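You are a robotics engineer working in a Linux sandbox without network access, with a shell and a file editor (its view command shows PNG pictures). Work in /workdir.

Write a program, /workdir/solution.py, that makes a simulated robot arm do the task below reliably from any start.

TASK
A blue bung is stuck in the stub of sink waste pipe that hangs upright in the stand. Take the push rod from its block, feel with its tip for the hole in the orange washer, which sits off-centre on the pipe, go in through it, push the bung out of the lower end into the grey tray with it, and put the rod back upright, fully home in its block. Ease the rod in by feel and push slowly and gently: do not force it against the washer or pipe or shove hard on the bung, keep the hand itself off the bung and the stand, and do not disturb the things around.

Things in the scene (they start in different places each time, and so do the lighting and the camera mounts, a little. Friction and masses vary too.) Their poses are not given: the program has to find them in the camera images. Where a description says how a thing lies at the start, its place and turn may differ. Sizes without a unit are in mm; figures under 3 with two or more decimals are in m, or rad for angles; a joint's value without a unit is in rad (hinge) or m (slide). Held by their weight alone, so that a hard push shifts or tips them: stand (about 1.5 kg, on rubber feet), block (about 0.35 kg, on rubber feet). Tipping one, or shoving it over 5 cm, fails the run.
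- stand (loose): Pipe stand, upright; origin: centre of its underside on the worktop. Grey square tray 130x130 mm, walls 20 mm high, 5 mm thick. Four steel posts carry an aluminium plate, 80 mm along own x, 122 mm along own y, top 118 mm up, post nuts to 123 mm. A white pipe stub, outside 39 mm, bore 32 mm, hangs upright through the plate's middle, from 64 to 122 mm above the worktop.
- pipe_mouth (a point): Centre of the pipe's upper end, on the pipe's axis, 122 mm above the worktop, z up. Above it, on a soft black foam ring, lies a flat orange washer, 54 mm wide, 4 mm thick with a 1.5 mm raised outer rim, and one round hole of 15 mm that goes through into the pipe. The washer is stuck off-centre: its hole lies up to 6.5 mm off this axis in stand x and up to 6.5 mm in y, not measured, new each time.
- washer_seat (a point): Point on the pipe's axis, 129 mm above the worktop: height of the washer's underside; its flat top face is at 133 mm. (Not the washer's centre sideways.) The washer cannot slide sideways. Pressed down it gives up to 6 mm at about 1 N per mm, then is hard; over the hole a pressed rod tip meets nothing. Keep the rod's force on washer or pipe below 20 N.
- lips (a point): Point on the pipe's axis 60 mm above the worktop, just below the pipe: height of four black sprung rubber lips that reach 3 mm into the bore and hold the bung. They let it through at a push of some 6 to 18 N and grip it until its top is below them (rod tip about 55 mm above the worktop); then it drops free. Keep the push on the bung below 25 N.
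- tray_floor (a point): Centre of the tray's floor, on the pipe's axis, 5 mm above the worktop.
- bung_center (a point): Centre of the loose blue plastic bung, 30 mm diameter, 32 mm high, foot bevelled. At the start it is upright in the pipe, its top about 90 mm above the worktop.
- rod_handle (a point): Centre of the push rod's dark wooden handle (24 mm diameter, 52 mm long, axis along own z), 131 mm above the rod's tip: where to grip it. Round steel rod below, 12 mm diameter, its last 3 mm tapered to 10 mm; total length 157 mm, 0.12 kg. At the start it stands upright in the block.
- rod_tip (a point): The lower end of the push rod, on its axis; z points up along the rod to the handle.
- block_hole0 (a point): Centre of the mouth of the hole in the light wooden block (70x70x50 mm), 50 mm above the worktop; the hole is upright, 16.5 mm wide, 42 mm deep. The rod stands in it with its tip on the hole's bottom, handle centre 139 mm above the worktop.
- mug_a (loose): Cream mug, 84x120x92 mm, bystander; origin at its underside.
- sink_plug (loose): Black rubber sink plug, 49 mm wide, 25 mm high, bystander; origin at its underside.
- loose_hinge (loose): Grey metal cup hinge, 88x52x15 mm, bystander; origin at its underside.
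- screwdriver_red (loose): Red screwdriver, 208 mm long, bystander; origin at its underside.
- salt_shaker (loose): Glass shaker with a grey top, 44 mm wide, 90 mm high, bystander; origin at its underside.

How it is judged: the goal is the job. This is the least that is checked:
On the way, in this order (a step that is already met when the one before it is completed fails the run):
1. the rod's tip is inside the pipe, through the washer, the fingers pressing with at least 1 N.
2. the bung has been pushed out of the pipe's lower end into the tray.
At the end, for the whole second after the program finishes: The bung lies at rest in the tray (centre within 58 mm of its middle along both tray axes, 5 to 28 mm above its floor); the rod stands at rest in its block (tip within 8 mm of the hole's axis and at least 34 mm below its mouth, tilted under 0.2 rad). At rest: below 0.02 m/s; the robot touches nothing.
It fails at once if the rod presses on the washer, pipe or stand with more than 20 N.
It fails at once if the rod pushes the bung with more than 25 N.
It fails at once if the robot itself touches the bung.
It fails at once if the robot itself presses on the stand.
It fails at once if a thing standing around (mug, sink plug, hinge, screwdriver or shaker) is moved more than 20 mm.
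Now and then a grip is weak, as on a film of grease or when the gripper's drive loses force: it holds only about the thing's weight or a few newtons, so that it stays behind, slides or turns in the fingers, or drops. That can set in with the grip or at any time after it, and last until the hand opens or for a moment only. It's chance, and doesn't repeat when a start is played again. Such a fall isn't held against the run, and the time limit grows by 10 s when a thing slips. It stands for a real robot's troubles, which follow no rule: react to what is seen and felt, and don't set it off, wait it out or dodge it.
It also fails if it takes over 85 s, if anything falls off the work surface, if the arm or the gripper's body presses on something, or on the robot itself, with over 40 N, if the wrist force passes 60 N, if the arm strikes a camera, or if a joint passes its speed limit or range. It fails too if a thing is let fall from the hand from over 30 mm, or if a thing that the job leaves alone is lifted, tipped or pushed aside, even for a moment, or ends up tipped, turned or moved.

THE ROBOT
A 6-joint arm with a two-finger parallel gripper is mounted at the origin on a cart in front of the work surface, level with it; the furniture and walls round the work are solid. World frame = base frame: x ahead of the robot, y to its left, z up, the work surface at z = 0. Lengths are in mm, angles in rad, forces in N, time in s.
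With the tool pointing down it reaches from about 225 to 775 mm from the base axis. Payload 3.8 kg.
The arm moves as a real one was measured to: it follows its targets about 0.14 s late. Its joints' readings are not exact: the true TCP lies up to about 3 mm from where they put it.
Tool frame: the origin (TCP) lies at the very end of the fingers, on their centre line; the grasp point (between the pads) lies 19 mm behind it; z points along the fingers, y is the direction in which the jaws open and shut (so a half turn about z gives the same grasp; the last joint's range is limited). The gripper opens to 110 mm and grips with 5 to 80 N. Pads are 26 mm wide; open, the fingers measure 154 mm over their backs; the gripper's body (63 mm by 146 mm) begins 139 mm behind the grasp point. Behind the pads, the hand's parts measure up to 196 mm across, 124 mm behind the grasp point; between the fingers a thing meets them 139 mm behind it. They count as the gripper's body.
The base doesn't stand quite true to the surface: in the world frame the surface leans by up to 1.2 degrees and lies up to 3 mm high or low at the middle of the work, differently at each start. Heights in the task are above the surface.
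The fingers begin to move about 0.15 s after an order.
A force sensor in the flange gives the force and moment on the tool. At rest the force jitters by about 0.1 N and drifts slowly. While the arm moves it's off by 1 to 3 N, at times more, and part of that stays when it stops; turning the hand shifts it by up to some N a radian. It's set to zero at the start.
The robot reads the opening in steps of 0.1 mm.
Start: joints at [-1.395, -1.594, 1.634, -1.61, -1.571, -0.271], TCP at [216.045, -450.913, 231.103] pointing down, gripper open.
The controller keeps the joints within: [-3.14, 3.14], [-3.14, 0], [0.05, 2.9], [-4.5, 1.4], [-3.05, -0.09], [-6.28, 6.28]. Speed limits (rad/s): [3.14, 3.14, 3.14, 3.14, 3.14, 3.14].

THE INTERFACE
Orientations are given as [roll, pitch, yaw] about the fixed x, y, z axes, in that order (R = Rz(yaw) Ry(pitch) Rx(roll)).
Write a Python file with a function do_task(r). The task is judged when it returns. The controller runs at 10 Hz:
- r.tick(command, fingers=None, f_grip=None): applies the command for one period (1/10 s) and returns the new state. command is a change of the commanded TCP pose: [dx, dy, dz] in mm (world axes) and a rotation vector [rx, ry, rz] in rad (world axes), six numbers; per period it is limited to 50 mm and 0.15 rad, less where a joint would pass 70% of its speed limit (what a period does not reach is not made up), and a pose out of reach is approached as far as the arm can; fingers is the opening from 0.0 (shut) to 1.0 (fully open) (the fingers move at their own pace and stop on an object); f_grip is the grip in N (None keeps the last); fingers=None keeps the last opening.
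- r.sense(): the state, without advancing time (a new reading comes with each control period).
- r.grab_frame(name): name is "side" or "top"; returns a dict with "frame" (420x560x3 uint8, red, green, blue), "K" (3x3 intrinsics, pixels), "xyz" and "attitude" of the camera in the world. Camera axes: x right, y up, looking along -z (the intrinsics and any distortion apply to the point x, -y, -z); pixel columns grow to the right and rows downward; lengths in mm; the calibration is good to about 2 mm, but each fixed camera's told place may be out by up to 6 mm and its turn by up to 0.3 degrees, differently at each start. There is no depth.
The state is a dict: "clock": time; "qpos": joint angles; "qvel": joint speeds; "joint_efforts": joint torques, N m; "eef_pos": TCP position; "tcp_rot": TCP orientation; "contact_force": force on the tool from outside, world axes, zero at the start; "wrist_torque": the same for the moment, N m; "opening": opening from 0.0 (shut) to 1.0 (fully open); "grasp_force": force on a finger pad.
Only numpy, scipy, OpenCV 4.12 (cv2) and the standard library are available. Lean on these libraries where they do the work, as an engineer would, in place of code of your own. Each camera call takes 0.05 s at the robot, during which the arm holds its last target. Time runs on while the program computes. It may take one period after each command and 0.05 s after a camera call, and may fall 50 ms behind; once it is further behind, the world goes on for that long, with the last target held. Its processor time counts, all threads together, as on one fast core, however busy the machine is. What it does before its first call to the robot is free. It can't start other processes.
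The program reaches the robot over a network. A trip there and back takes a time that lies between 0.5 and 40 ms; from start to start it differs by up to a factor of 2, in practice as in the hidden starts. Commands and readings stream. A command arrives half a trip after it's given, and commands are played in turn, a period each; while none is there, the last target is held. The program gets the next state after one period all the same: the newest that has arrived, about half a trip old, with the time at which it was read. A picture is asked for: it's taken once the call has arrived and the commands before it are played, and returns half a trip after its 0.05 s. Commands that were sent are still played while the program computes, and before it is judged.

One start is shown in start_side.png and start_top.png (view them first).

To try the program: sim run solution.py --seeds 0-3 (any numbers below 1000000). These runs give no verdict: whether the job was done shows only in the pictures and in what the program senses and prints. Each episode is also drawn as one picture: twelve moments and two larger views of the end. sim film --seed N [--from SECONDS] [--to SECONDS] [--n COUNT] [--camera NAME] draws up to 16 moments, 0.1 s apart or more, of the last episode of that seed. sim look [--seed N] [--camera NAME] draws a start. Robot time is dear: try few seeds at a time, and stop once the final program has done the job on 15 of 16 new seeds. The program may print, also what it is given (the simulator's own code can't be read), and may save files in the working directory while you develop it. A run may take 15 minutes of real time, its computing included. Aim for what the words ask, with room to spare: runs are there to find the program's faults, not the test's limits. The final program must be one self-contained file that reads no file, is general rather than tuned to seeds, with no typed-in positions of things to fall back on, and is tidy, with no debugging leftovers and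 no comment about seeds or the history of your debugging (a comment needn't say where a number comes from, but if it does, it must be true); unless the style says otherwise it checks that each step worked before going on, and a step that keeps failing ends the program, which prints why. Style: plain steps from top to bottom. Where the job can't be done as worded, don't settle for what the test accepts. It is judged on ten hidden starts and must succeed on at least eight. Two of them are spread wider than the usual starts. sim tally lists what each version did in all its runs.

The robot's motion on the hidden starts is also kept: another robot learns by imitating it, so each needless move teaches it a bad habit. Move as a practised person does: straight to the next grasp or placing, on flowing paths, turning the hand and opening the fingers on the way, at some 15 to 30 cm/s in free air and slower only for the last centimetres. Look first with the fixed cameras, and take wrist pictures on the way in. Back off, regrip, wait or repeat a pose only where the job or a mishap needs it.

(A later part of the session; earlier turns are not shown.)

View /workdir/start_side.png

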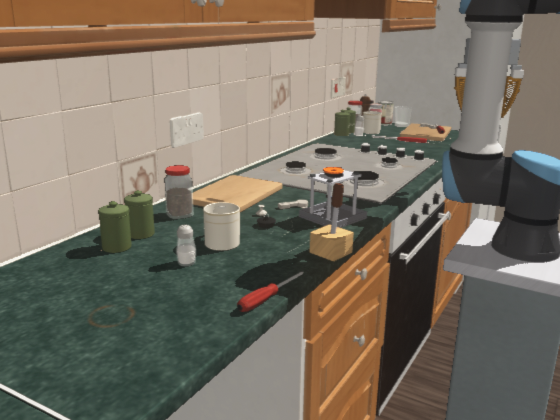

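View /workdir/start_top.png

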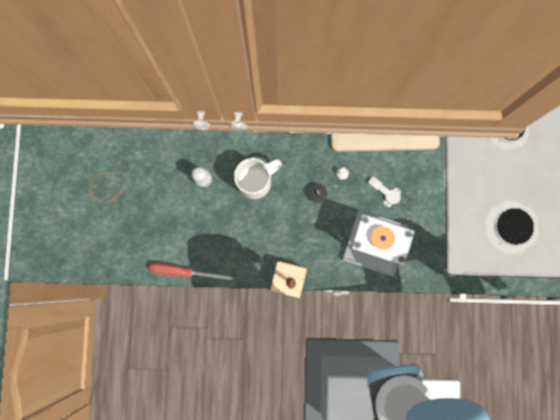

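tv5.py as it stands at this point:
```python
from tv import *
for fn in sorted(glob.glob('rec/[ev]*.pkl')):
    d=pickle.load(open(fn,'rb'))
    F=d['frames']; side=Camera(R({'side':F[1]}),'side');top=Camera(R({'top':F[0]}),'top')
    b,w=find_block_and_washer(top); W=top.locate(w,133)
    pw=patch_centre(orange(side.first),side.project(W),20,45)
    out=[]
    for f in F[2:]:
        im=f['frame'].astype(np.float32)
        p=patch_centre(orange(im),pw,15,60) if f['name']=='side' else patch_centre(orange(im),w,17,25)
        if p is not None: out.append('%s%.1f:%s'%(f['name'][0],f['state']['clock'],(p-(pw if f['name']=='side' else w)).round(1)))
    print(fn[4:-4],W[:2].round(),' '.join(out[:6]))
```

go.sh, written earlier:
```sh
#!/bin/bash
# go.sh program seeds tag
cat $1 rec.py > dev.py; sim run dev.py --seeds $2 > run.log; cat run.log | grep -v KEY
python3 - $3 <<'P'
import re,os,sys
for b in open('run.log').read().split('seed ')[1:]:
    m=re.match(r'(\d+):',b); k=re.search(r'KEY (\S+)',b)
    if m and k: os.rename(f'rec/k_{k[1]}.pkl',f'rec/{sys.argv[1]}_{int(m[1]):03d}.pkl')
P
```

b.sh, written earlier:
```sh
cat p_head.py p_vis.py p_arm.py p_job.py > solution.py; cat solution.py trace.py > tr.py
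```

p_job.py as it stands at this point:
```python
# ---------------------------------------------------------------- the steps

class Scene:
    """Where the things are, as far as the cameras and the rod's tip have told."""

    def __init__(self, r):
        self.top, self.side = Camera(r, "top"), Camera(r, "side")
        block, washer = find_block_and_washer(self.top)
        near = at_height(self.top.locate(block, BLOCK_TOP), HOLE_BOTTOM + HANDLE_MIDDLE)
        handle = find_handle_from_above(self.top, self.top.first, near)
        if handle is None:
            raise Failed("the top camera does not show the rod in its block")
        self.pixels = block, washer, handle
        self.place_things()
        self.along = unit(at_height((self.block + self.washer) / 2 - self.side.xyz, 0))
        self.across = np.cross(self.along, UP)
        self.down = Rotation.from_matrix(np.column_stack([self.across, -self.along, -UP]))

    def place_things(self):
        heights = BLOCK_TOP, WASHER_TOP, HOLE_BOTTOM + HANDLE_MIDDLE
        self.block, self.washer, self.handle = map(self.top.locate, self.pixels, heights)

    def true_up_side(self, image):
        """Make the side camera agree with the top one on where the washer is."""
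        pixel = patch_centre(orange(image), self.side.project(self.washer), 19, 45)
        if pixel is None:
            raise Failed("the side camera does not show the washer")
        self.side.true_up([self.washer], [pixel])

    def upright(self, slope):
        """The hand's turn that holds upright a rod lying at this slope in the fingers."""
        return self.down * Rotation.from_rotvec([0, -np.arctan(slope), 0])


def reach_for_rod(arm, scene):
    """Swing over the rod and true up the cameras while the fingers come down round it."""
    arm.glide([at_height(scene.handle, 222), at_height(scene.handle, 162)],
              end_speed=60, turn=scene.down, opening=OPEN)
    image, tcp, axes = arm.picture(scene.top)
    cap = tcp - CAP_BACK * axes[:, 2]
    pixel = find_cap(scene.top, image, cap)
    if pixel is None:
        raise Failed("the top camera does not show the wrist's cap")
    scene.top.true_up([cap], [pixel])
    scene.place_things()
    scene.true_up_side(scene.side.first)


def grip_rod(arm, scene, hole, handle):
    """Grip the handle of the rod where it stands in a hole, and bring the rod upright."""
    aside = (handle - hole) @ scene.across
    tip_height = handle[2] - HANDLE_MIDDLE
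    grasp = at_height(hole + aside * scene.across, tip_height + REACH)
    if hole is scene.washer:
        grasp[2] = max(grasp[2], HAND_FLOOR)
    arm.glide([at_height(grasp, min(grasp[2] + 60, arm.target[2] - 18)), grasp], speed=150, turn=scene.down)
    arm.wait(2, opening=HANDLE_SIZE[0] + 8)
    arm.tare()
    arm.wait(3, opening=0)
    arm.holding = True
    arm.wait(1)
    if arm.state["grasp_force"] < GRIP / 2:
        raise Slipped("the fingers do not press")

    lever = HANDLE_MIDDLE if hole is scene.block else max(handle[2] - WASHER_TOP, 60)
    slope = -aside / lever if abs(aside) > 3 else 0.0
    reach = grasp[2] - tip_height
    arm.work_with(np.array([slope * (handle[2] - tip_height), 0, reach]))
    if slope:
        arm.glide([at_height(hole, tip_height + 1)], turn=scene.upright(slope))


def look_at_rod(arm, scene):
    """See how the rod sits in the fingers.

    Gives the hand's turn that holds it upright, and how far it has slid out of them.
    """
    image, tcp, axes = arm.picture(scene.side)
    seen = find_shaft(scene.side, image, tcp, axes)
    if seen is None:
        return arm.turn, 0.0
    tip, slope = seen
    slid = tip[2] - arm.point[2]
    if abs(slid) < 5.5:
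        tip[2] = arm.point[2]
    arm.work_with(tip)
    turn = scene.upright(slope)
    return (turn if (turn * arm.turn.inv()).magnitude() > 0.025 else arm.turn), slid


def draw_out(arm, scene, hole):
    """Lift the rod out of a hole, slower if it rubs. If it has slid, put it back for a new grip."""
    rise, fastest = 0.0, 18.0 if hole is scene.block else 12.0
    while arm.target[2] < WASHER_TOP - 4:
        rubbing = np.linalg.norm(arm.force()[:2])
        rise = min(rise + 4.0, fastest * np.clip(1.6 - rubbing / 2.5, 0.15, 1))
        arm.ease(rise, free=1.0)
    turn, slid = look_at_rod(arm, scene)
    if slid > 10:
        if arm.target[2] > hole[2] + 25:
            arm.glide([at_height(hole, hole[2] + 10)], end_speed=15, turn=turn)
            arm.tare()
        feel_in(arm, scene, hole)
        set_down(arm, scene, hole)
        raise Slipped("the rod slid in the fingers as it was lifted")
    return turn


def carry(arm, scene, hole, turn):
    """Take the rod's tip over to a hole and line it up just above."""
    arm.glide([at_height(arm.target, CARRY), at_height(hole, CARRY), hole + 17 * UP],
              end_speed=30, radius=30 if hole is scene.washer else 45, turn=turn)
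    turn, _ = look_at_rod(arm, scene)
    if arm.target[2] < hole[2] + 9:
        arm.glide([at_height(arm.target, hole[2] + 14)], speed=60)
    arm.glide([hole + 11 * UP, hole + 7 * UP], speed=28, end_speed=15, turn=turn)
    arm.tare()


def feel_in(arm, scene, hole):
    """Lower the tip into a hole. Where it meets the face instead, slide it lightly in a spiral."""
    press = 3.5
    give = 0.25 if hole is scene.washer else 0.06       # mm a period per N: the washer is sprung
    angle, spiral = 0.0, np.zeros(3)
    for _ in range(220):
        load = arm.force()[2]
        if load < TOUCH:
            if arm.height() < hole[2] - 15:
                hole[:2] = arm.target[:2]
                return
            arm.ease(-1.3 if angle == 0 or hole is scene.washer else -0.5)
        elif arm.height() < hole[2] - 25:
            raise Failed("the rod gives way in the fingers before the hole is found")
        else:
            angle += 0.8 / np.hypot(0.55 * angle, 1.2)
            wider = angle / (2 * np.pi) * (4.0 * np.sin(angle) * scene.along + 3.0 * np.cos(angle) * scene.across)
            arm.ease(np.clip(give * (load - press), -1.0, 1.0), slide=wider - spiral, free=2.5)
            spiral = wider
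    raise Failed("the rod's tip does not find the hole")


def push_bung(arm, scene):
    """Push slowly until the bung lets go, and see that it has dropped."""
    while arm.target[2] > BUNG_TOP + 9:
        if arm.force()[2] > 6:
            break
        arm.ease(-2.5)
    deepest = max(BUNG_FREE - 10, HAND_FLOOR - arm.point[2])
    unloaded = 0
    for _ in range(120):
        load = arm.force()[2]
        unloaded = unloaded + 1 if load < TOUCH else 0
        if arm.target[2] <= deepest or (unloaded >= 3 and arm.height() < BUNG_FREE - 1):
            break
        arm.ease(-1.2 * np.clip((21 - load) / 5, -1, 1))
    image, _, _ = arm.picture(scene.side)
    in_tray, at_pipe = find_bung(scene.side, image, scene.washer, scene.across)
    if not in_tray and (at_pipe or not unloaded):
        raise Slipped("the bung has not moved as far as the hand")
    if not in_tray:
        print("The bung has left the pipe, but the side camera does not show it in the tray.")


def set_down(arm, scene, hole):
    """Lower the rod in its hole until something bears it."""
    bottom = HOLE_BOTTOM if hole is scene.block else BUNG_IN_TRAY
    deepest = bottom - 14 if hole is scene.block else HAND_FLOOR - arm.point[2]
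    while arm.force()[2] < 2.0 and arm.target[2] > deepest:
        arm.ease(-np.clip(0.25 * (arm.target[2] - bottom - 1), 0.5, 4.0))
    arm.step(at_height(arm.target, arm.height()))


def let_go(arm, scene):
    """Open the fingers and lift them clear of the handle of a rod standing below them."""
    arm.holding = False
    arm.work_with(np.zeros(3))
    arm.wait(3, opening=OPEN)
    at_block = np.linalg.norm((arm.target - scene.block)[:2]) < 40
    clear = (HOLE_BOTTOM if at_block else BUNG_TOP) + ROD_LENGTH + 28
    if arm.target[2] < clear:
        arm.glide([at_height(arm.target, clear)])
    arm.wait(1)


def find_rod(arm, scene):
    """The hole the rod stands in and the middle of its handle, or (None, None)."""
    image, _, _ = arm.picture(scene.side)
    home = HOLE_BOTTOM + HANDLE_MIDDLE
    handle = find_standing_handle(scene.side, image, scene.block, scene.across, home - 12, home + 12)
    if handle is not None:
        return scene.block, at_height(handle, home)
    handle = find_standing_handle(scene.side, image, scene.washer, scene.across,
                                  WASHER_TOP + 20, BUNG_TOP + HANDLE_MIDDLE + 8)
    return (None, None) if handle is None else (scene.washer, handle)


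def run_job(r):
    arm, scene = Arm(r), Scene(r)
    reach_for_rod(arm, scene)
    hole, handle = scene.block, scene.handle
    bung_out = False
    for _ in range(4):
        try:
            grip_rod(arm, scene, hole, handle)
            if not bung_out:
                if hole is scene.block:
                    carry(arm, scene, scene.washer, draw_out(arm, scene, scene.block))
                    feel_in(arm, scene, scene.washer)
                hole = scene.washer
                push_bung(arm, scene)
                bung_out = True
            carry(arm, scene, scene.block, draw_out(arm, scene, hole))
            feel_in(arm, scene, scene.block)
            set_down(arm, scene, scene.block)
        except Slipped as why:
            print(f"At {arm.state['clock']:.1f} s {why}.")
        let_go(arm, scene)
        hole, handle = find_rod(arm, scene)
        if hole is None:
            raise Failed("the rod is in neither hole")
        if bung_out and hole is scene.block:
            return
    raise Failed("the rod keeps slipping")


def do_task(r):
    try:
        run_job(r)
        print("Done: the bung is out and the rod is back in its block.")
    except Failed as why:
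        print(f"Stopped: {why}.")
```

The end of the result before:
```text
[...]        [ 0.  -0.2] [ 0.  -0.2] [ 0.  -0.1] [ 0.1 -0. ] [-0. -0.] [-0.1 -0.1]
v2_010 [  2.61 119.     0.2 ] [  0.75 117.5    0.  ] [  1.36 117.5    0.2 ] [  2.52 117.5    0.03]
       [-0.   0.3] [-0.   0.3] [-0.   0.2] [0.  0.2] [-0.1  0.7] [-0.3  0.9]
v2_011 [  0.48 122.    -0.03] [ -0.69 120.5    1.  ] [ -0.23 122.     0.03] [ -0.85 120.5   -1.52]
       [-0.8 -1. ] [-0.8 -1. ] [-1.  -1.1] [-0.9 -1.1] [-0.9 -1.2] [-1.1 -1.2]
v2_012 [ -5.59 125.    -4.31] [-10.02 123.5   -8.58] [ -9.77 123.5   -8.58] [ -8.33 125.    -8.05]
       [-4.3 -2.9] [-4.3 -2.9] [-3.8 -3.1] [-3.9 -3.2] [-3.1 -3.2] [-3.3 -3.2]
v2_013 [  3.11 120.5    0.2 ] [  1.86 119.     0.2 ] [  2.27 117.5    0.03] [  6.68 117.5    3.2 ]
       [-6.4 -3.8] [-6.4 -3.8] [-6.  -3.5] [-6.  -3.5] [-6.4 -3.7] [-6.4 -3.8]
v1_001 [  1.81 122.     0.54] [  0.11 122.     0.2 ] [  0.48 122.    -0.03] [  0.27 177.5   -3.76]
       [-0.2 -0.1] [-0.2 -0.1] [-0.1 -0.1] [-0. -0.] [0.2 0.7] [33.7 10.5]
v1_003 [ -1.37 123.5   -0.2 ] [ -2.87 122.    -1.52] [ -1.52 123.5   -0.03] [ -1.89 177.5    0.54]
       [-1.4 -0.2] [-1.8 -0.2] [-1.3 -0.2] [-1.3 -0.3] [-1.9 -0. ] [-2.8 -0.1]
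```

```bash
cd /workdir; python3 - <<'E'
s=open('p_job.py').read()
a=s.index('    def true_up_side'); b=s.index('    def upright')
s=s[:a]+'''    def washer_from_side(self, image):
        """Pixel of the washer's middle in a side picture."""
        pixel = patch_centre(orange(image), self.side.project(self.washer), 19, 45)
        if pixel is None:
            raise Failed("the side camera does not show the washer")
        return pixel

'''+s[b:]
s=s.replace("    scene.true_up_side(scene.side.first)\n","    scene.side.true_up([scene.washer], [scene.washer_from_side(scene.side.first)])\n")
s=s.replace('''        self.pixels = block''','''        self.behind_block = self.side.first     # side picture of what is behind a rod over the block
        self.pixels = block''')
a=s.index('def look_at_rod'); b=s.index('def draw_out')
s=s[:a]+'''def look_at_rod(arm, scene, hole, aim=False):
    """See whether the rod has moved in the fingers, and follow its tip if it has.

    Gives the hand's turn that holds it upright, and how far it has slid out of them. With
    `aim`, the washer is placed anew against the tip, since the stand can creep.
    """
    image, tcp, axes = arm.picture(scene.side)
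    background = scene.behind_block if hole is scene.block else scene.side.first
    slope = -np.tan((scene.down.inv() * arm.turn).as_rotvec()[1])
    seen = find_shaft(scene.side, image, background, tcp, axes, arm.point, slope)
    tip, new_slope = (arm.point, slope) if seen is None else seen
    aside, _, slid = tip - arm.point
    if abs(aside) > 5 or abs(slid) > 6.5 or abs(new_slope - slope) > 0.045:
        arm.work_with(tip)
        slope = new_slope
    elif aim:
        scene.side.xyz = scene.side.xyz - aside * scene.across
    if aim:
        scene.washer[:] = scene.side.locate(scene.washer_from_side(image), WASHER_TOP)
    return scene.upright(slope), slid


'''+s[b:]
s=s.replace("turn, slid = look_at_rod(arm, scene)","turn, slid = look_at_rod(arm, scene, hole)").replace("turn, _ = look_at_rod(arm, scene)","turn, _ = look_at_rod(arm, scene, hole, aim=hole is scene.washer)")
s=s.replace('''    while arm.target[2] > BUNG_TOP + 9:
        if arm.force()[2] > 6:
            break
        arm.ease(-2.5)
''','''    while arm.target[2] > BUNG_TOP + 6 and arm.force()[2] < 5:
        arm.ease(-2.5)
''')
s=s.replace("        arm.ease(-1.2 * np.clip((21 - load) / 5, -1, 1))","        pace = 0.8 if arm.target[2] > BUNG_TOP - 11 else 1.3       # the lips resist most at first\n        arm.ease(-pace * np.clip((21 - load) / 7, -1, 1))")
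s=s.replace('''    if not in_tray:
        print("The bung''','''    scene.behind_block = image
    if not in_tray:
        print("The bung''')
s=s.replace("    press = 3.5\n    give = 0.25 if hole is scene.washer else 0.06       # mm a period per N: the washer is sprung\n","    press, give = (3.5, 0.25) if hole is scene.washer else (2.8, 0.06)     # N; mm a period per N\n")
open('p_job.py','w').write(s)
E
sh b.sh; ./go.sh tr.py 12-19 v3
```

```text
seed 12: ran (24.67 s)
  peaks (forces smoothed over 0.04 s; joint_speed as a share of its limit): {'wrist_N': 9.81, 'joint_speed': 0.28}
  printed:
      shaft [ -8.27 125.    -7.53]
      shaft [ -9.96 123.5   -8.05]
      feel_in 8.5-10.4 along 0.0 across 0.0
      find_bung (np.True_, np.False_)
      shaft [ -9.46 123.5   -8.05]
      shaft [ -7.45 125.    -7.  ]
      feel_in 18.5-20.4 along 0.0 across 0.0
      set_down 22.2 z 7.6
      find_rod (array([381.88, 294.65,  50.  ]), array([379.2, 293.3, 139. ]))
    Done: the bung is out and the rod is back in its block.
seed 13: ran (23.87 s)
  peaks (forces smoothed over 0.04 s; joint_speed as a share of its limit): {'wrist_N': 13.29, 'joint_speed': 0.24}
  printed:
      shaft [  3.11 120.5    0.2 ]
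      shaft [  2.25 119.     0.  ]
      feel_in 7.9-9.8 along 0.0 across -0.0
      find_bung (np.True_, np.False_)
      shaft [ -0.02 120.5   -0.03]
      shaft [  2.06 120.5    1.  ]
      feel_in 17.8-19.7 along 0.0 across 0.0
      set_down 21.4 z 8.0
      find_rod (array([495.09, 281.76,  50.  ]), array([495.09, 281.76, 139.  ]))
    Done: the bung is out and the rod is back in its block.
seed 14: ran (25.07 s)
  peaks (forces smoothed over 0.04 s; joint_speed as a share of its limit): {'wrist_N': 11.01, 'joint_speed': 0.25}
  printed:
      shaft [ -0.32 125.    -0.54]
      shaft [ -1.52 123.5   -0.03]
      feel_in 8.5-10.4 along 0.0 across 0.0
      find_bung (np.True_, np.False_)
      shaft [ -0.57 123.5   -0.54]
      shaft [  1.13 125.    -0.2 ]
      feel_in 18.9-20.8 along 0.0 across 0.0
      set_down 22.6 z 7.8
      find_rod (array([485.23, 363.67,  50.  ]), array([484.34, 363.21, 139.  ]))
    Done: the bung is out and the rod is back in its block.
seed 15: ran (26.38 s)
  peaks (forces smoothed over 0.04 s; joint_speed as a share of its limit): {'wrist_N': 4.5, 'joint_speed': 0.28}
  printed:
      shaft [ -0.52 123.5   -0.03]
      shaft [  0.03 117.5    1.  ]
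      feel_in 8.5-10.4 along 0.0 across 0.0
      find_bung (np.True_, np.False_)
      shaft [ -3.04 119.    -1.  ]
      shaft [ -1.86 119.    -0.2 ]
      feel_in 18.6-22.1 along 1.2 across 0.4
      set_down 23.9 z 7.9
      find_rod (array([422.21, 437.29,  50.  ]), array([423.08, 437.77, 139.  ]))
    Done: the bung is out and the rod is back in its block.
seed 16: ran (23.97 s)
  peaks (forces smoothed over 0.04 s; joint_speed as a share of its limit): {'wrist_N': 6.54, 'joint_speed': 0.27}
  printed:
      shaft [  1.48 123.5   -0.03]
      shaft [  0.81 122.     0.54]
      feel_in 7.8-9.7 along 0.0 across 0.0
      find_bung (np.True_, np.False_)
      shaft [  0.07 122.     1.  ]
      shaft [  1.25 122.     0.  ]
      feel_in 17.8-19.7 along 0.0 across 0.0
      set_down 21.5 z 7.8
      find_rod (array([397.11, 308.41,  50.  ]), array([397.11, 308.41, 139.  ]))
    Done: the bung is out and the rod is back in its block.
seed 17: ran (26.47 s)
  peaks (forces smoothed over 0.04 s; joint_speed as a share of its limit): {'wrist_N': 10.69, 'joint_speed': 0.27}
  printed:
      shaft [  0.25 120.5    0.  ]
      shaft [ -2.1 117.5  -0.2]
      feel_in 8.1-12.0 along 2.8 across 2.6
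      find_bung (np.True_, np.False_)
      shaft [ -1.32 119.    -1.52]
      shaft [  1.25 120.5    0.  ]
      feel_in 20.3-22.2 along 0.0 across 0.2
      set_down 24.0 z 7.8
      find_rod (array([401.73, 299.15,  50.  ]), array([399.94, 298.25, 139.  ]))
    Done: the bung is out and the rod is back in its block.
seed 18: ran (26.27 s)
  peaks (forces smoothed over 0.04 s; joint_speed as a share of its limit): {'wrist_N': 6.71, 'joint_speed': 0.27}
  printed:
      shaft [ -1.75 125.    -2.08]
      shaft [ -2.02 122.    -0.03]
      feel_in 8.0-11.9 along 2.8 across 2.6
      find_bung (np.True_, np.False_)
      shaft [ -2.37 123.5   -3.2 ]
      shaft [ -0.87 123.5   -3.2 ]
      feel_in 20.1-22.0 along 0.4 across 0.2
      set_down 23.8 z 7.8
      find_rod (array([404.53, 313.76,  50.  ]), array([401.88, 312.35, 139.  ]))
    Done: the bung is out and the rod is back in its block.
seed 19: ran (24.27 s)
  peaks (forces smoothed over 0.04 s; joint_speed as a share of its limit): {'wrist_N': 7.88, 'joint_speed': 0.23}
  printed:
      shaft [ -0.61 122.    -0.2 ]
      shaft [ -2.78 117.5   -0.54]
      feel_in 8.0-9.9 along 1.0 across -0.0
      find_bung (np.True_, np.False_)
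      shaft [ -0.54 119.    -0.54]
      shaft [  0.13 119.    -2.08]
      feel_in 18.1-20.0 along 0.0 across 0.0
      set_down 21.8 z 7.8
      find_rod (array([508.4 , 268.54,  50.  ]), array([508.4 , 268.54, 139.  ]))
    Done: the bung is out and the rod is back in its block.
seed 12 drawn, picture: /workdir/pics/film_49_12.png
seed 13 drawn, picture: /workdir/pics/film_49_13.png
seed 14 drawn, picture: /workdir/pics/film_49_14.png
seed 15 drawn, picture: /workdir/pics/film_49_15.png
seed 16 drawn, picture: /workdir/pics/film_49_16.png
seed 17 drawn, picture: /workdir/pics/film_49_17.png
seed 18 drawn, picture: /workdir/pics/film_49_18.png
seed 19 drawn, picture: /workdir/pics/film_49_19.png
8 run
```

```bash
cd /workdir; python3 pl.py rec/v3_013* rec/v3_015* rec/v3_017* rec/v3_018*; python3 tv3.py 'rec/v3*' | grep -A1 v3_ | cut -c1-30 | paste - -; sed -i "s/rec\/\[ev\]/rec\/v3/" tv5.py; python3 tv5.py
```

View /workdir/pics/a.png

View /workdir/pics/film_49_17.png

```text
v3_012 [ -5.59 125.    -4.31] 	       [-4.3 -2.9] [-4.3 -2.9]
v3_013 [  3.11 120.5    0.2 ] 	       [-6.5 -3.7] [-6.5 -3.7]
v3_014 [ -0.32 125.    -0.54] 	       [-2.1 -0.4] [-1.3 -0.4]
v3_015 [ -0.52 123.5   -0.03] 	       [-3.  -3.9] [-3.  -3.9]
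v3_016 [  1.48 123.5   -0.03] 	       [-1.4  0.2] [-1.3  0.4]
v3_017 [  0.25 120.5    0.  ] 	       [4.9 3.8] [-1.9  0. ] [
v3_018 [ -1.75 125.    -2.08] 	       [2.2 4.1] [5.9 3.6] [1.
v3_019 [ -0.61 122.    -0.2 ] 	       [-3.3 -2. ] [-3.3 -2.2]
v3_012 [513. 115.] t3.9:[-0.2 -0.2] s6.5:[-0.9  0.2] s8.0:[-1.2  0.4] s15.4:[-1.5  0.4] s16.3:[-1.5  0.4] s18.1:[ 4.3 -3.8]
v3_013 [557.  91.] t3.9:[-0.8 -0.2] s5.9:[-1.1  0.6] s7.3:[-1.4  0.8] s14.8:[-1.8  1.1] s15.7:[-1.9  1.1] s17.4:[-5.6 -3.5]
v3_014 [479.  31.] t4.2:[ 0.1 -0. ] s6.2:[0.1 0.1] s8.1:[-0.   0.4] s15.4:[0.  0.5] s16.3:[0.  0.5] s18.5:[0.1 0.1]
v3_015 [474. 192.] t4.4:[-0.3 -0.1] s6.4:[-1.1  0.1] s8.0:[-1.6  0.3] s15.4:[-2.6  0.8] s16.3:[-2.7  0.7] s18.2:[-2.7  0.5]
v3_016 [472.  78.] t3.9:[0. 0.] s5.9:[ 0.5 -0. ] s7.4:[-0.1  0.1] s14.7:[-0.1  0.3] s15.6:[-0.1  0.2] s17.4:[-5.1 -3.9]
v3_017 [498.  25.] t3.9:[ 0.5 -0. ] s5.9:[ 0.9 -0.3] s7.6:[ 1.4 -0.6] s16.9:[ 1.9 -0.7] s17.8:[ 2.  -0.7] s19.9:[-11.8  -1.8]
v3_018 [510. 102.] t4.0:[ 0.1 -0. ] s6.0:[ 3.8 -0.3] s7.5:[ 1.5 -0.3] s16.9:[ 2.2 -0.4] s17.8:[ 2.2 -0.4] s19.7:[-1.1 -4.2]
v3_019 [469.  14.] t3.9:[6.6 4.4] s5.9:[-0.2  0.1] s7.5:[-0.6  0.3] s14.9:[-1.   0.4] s15.8:[-1.1  0.3] s17.7:[-1.1  0.3]
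```

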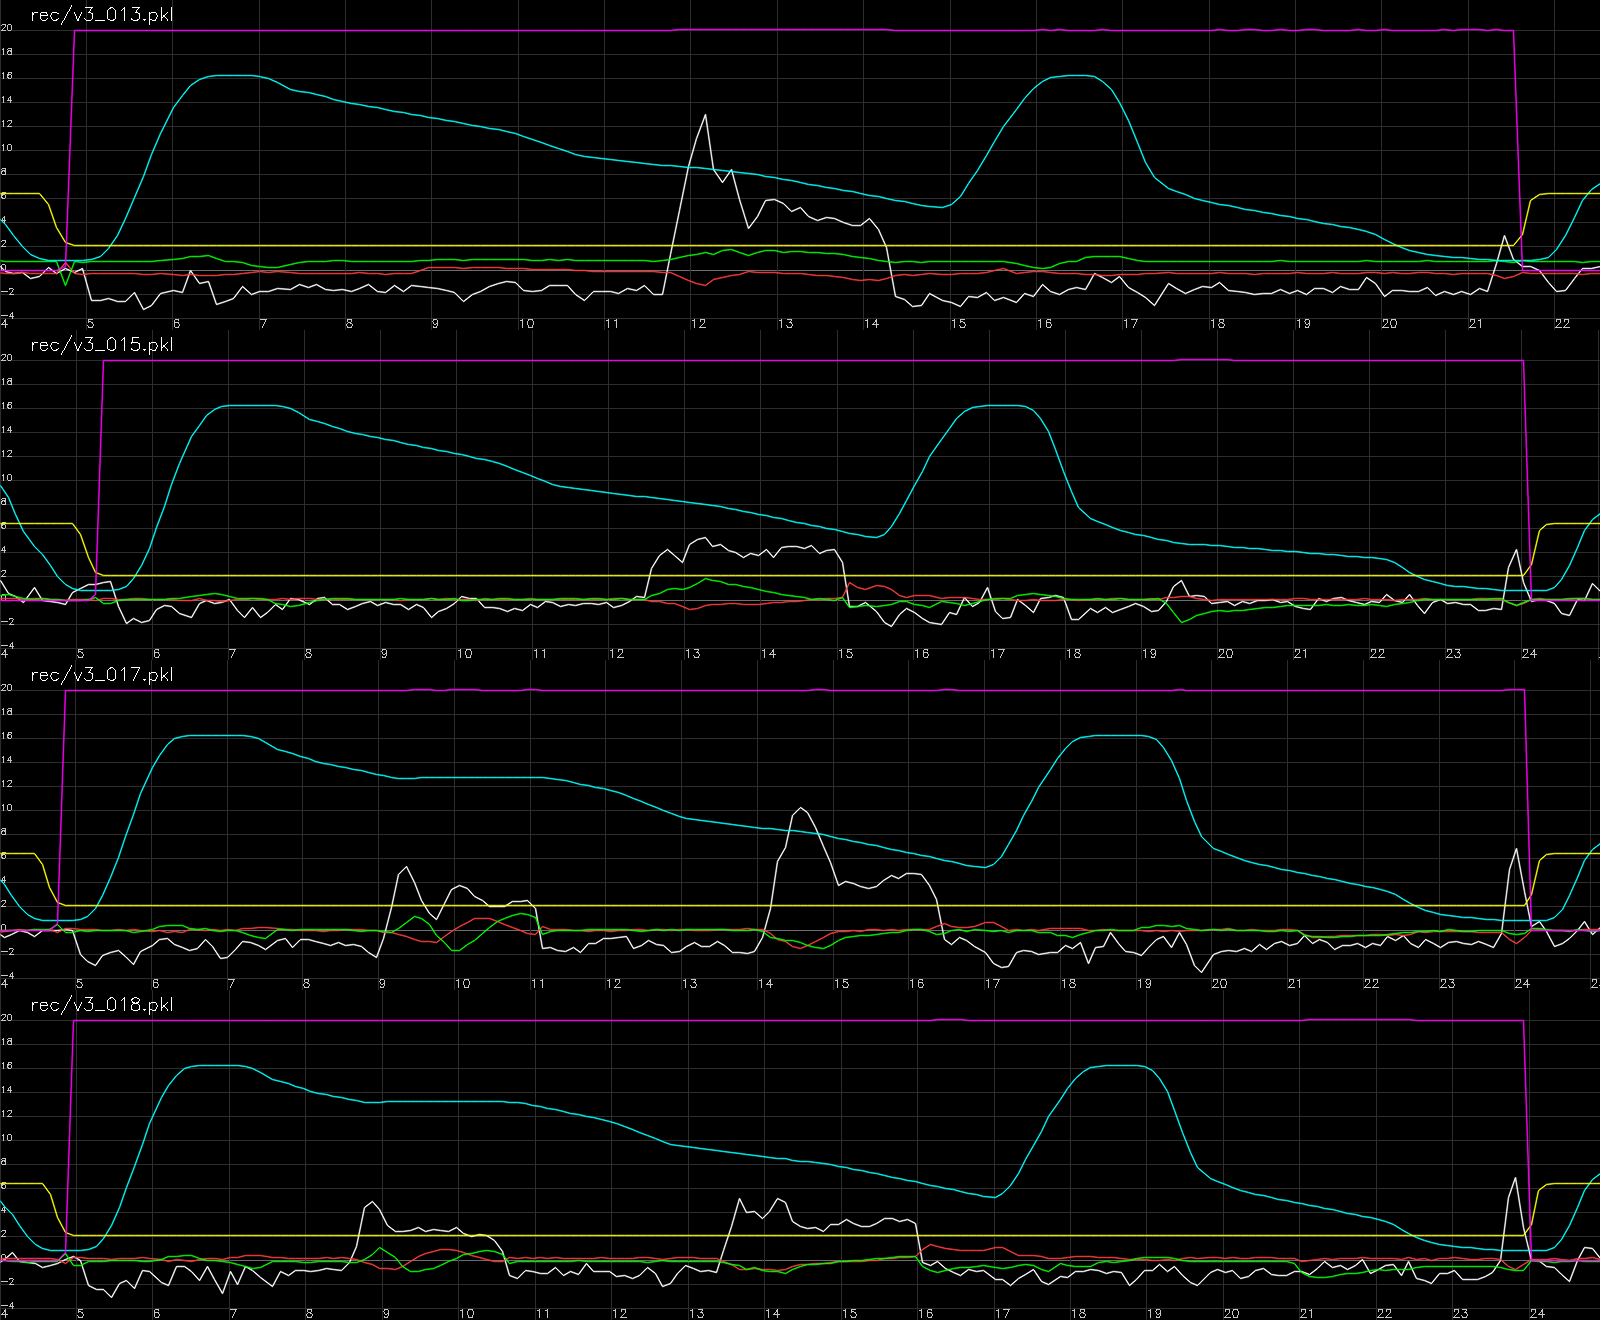

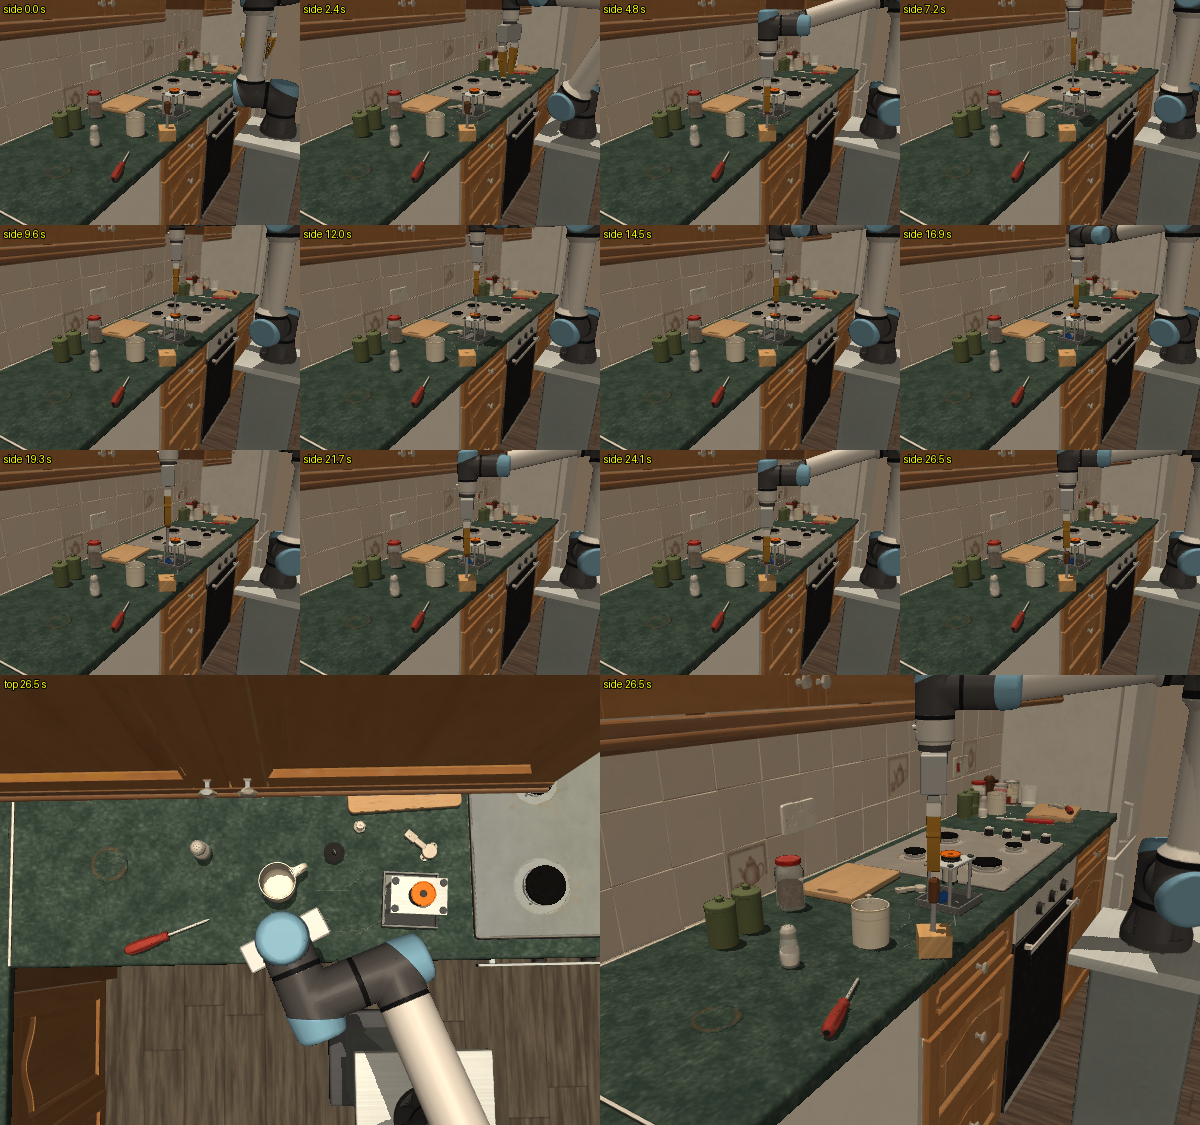

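```bash
cd /workdir; python3 - <<'E'
s=open('p_job.py').read()
s=s.replace('''        scene.washer[:] = scene.side.locate(scene.washer_from_side(image), WASHER_TOP)
''','''        moved = scene.side.locate(scene.washer_from_side(image), WASHER_TOP) - scene.washer
        scene.washer += 1.2 * moved         # it creeps on while the tip comes down
''')
s=s.replace('''    angle, spiral = 0.0, np.zeros(3)
''','''    angle, spiral, face = 0.0, np.zeros(3), np.inf
''')
s=s.replace("arm.ease(-1.3 if angle == 0 or hole is scene.washer else -0.5)","arm.ease(-0.6 if abs(arm.height() - face) < 1.5 else -1.3)")
s=s.replace('''        else:
            angle +=''','''        else:
            face = arm.height()
            angle +=''')
open('p_job.py','w').write(s)
E
cat > inj.py <<'E'

# ---- test-only fault injection: loosens the fingers, hides that from the grip reading ----
class _Inj:
    def __init__(s,r,mode): s.r=r; s.mode=mode; s.want=1; s.on=False; s.done=False; s.n=0; s.k=0; s.st=r.sense(); s.low=False; s.z0=None
    def sense(s): return s.fix(s.r.sense())
    def grab_frame(s,n): return s.r.grab_frame(n)
    def fix(s,st): return dict(st,grasp_force=60.) if s.on else st
    def tick(s,c,fingers=None,f_grip=None):
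        if fingers is not None: s.want=fingers
        s.k=s.k+1 if s.want==0 else 0
        z=s.st['eef_pos'][2]; m=s.mode
        if s.k>40 and z<185: s.low=True
        go={'stay':s.k==1,'lift':s.k>3 and z>135,'push':s.k>40 and z<215,'late':s.k>40 and z<186,'withdraw':s.low and c[2]>0,
            'out':s.low and z>195 and c[2]>0,'drop':s.k>3 and z>279 and abs(c[1])>15,'dropback':s.low and z>279 and abs(c[1])>22}[m]
        if go and not s.done: s.on=s.done=True; s.z0=z; print('INJECT',m,round(s.st['clock'],1))
        if s.on:
            s.n+=1
            if s.want>0 or (m in('stay','withdraw') and z>s.z0+25) or s.n>{'lift':2,'late':6,'out':2,'drop':4,'dropback':4}.get(m,999): s.on=False
        s.st=s.r.tick(c,(LOOSE.get(m,24.6)/110 if s.on else s.want),5 if s.on else f_grip); return s.fix(s.st)
LOOSE={'push':23.75,'late':23.75,'drop':26,'dropback':26}
_do0=do_task
def do_task(r): _do0(_Inj(r,MODE))
E
cat > inj.sh <<'E'
(cat tr.py inj.py; echo "MODE='$1'") > ti.py; ./go.sh ti.py $2 i$1 | grep -v -e drawn -e ' run$'
E
sh b.sh; sh inj.sh stay 20; sh inj.sh lift 21; sh inj.sh push 22; sh inj.sh withdraw 23; python3 pl.py rec/i*
```

View /workdir/pics/a.png

View /workdir/pics/b.png

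```text
seed 20: ran (26.33 s)
  peaks (forces smoothed over 0.04 s; joint_speed as a share of its limit): {'wrist_N': 10.22, 'joint_speed': 0.21}
  printed:
    INJECT stay 4.5
    At 5.7 s the fingers have lost the handle.
      find_rod (array([547.75, 215.55,  50.  ]), array([547.75, 215.55, 139.  ]))
      shaft [  0.19 122.    -0.54]
      shaft [ -1.32 122.    -1.  ]
      feel_in 10.3-12.2 along -0.4 across -0.0
      find_bung (np.True_, np.False_)
      shaft [  0.39 122.    -0.2 ]
      shaft [  1.25 123.5    0.  ]
      feel_in 20.2-22.1 along 0.0 across 0.0
      set_down 23.9 z 7.8
      find_rod (array([547.75, 215.55,  50.  ]), array([546.87, 215.07, 139.  ]))
    Done: the bung is out and the rod is back in its block.
seed 21: ran (27.43 s)
  peaks (forces smoothed over 0.04 s; joint_speed as a share of its limit): {'wrist_N': 6.28, 'joint_speed': 0.27}
  printed:
    INJECT lift 5.3
    At 5.8 s the fingers have lost the handle.
      find_rod (array([397.4 , 307.78,  50.  ]), array([397.4 , 307.78, 139.  ]))
      shaft [  1.75 123.5    0.  ]
      shaft [  0.1  120.5    1.52]
      feel_in 10.9-12.8 along 0.0 across 0.0
      find_bung (np.True_, np.False_)
      shaft [  1.25 122.     2.64]
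      shaft [  2.37 122.     1.52]
      feel_in 21.3-23.2 along 0.1 across -0.1
      set_down 25.0 z 7.8
      find_rod (array([397.48, 307.75,  50.  ]), array([397.48, 307.75, 139.  ]))
    Done: the bung is out and the rod is back in its block.
seed 22: ran (17.97 s)
  peaks (forces smoothed over 0.04 s; joint_speed as a share of its limit): {'wrist_N': 1.95, 'joint_speed': 0.24}
  printed:
      shaft [  0.48 122.    -0.03]
      shaft [  0.06 120.5    1.  ]
      feel_in 7.9-9.8 along 0.3 across -0.0
    INJECT push 10.8
      find_bung (np.False_, np.False_)
    At 15.3 s the bung has not moved as far as the hand.
      find_rod (None, None)
    Stopped: the rod is in neither hole.
seed 23: ran (28.53 s)
  peaks (forces smoothed over 0.04 s; joint_speed as a share of its limit): {'wrist_N': 18.26, 'joint_speed': 0.25}
  printed:
      shaft [  1.   122.    -2.64]
      shaft [  2.32 122.     1.  ]
      feel_in 7.8-9.7 along 0.0 across 0.0
      find_bung (np.True_, np.False_)
    INJECT withdraw 14.8
    At 15.6 s the fingers have lost the handle.
      find_rod (array([463.05, 159.97, 133.  ]), array([458.65, 157.59, 159.  ]))
      shaft [-10.58 125.    -8.05]
      shaft [-12.83 125.   -10.13]
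      feel_in 22.0-23.9 along 0.0 across 0.0
      set_down 26.1 z 5.8
      find_rod (array([470.14, 342.17,  50.  ]), array([470.14, 342.17, 139.  ]))
    Done: the bung is out and the rod is back in its block.
```

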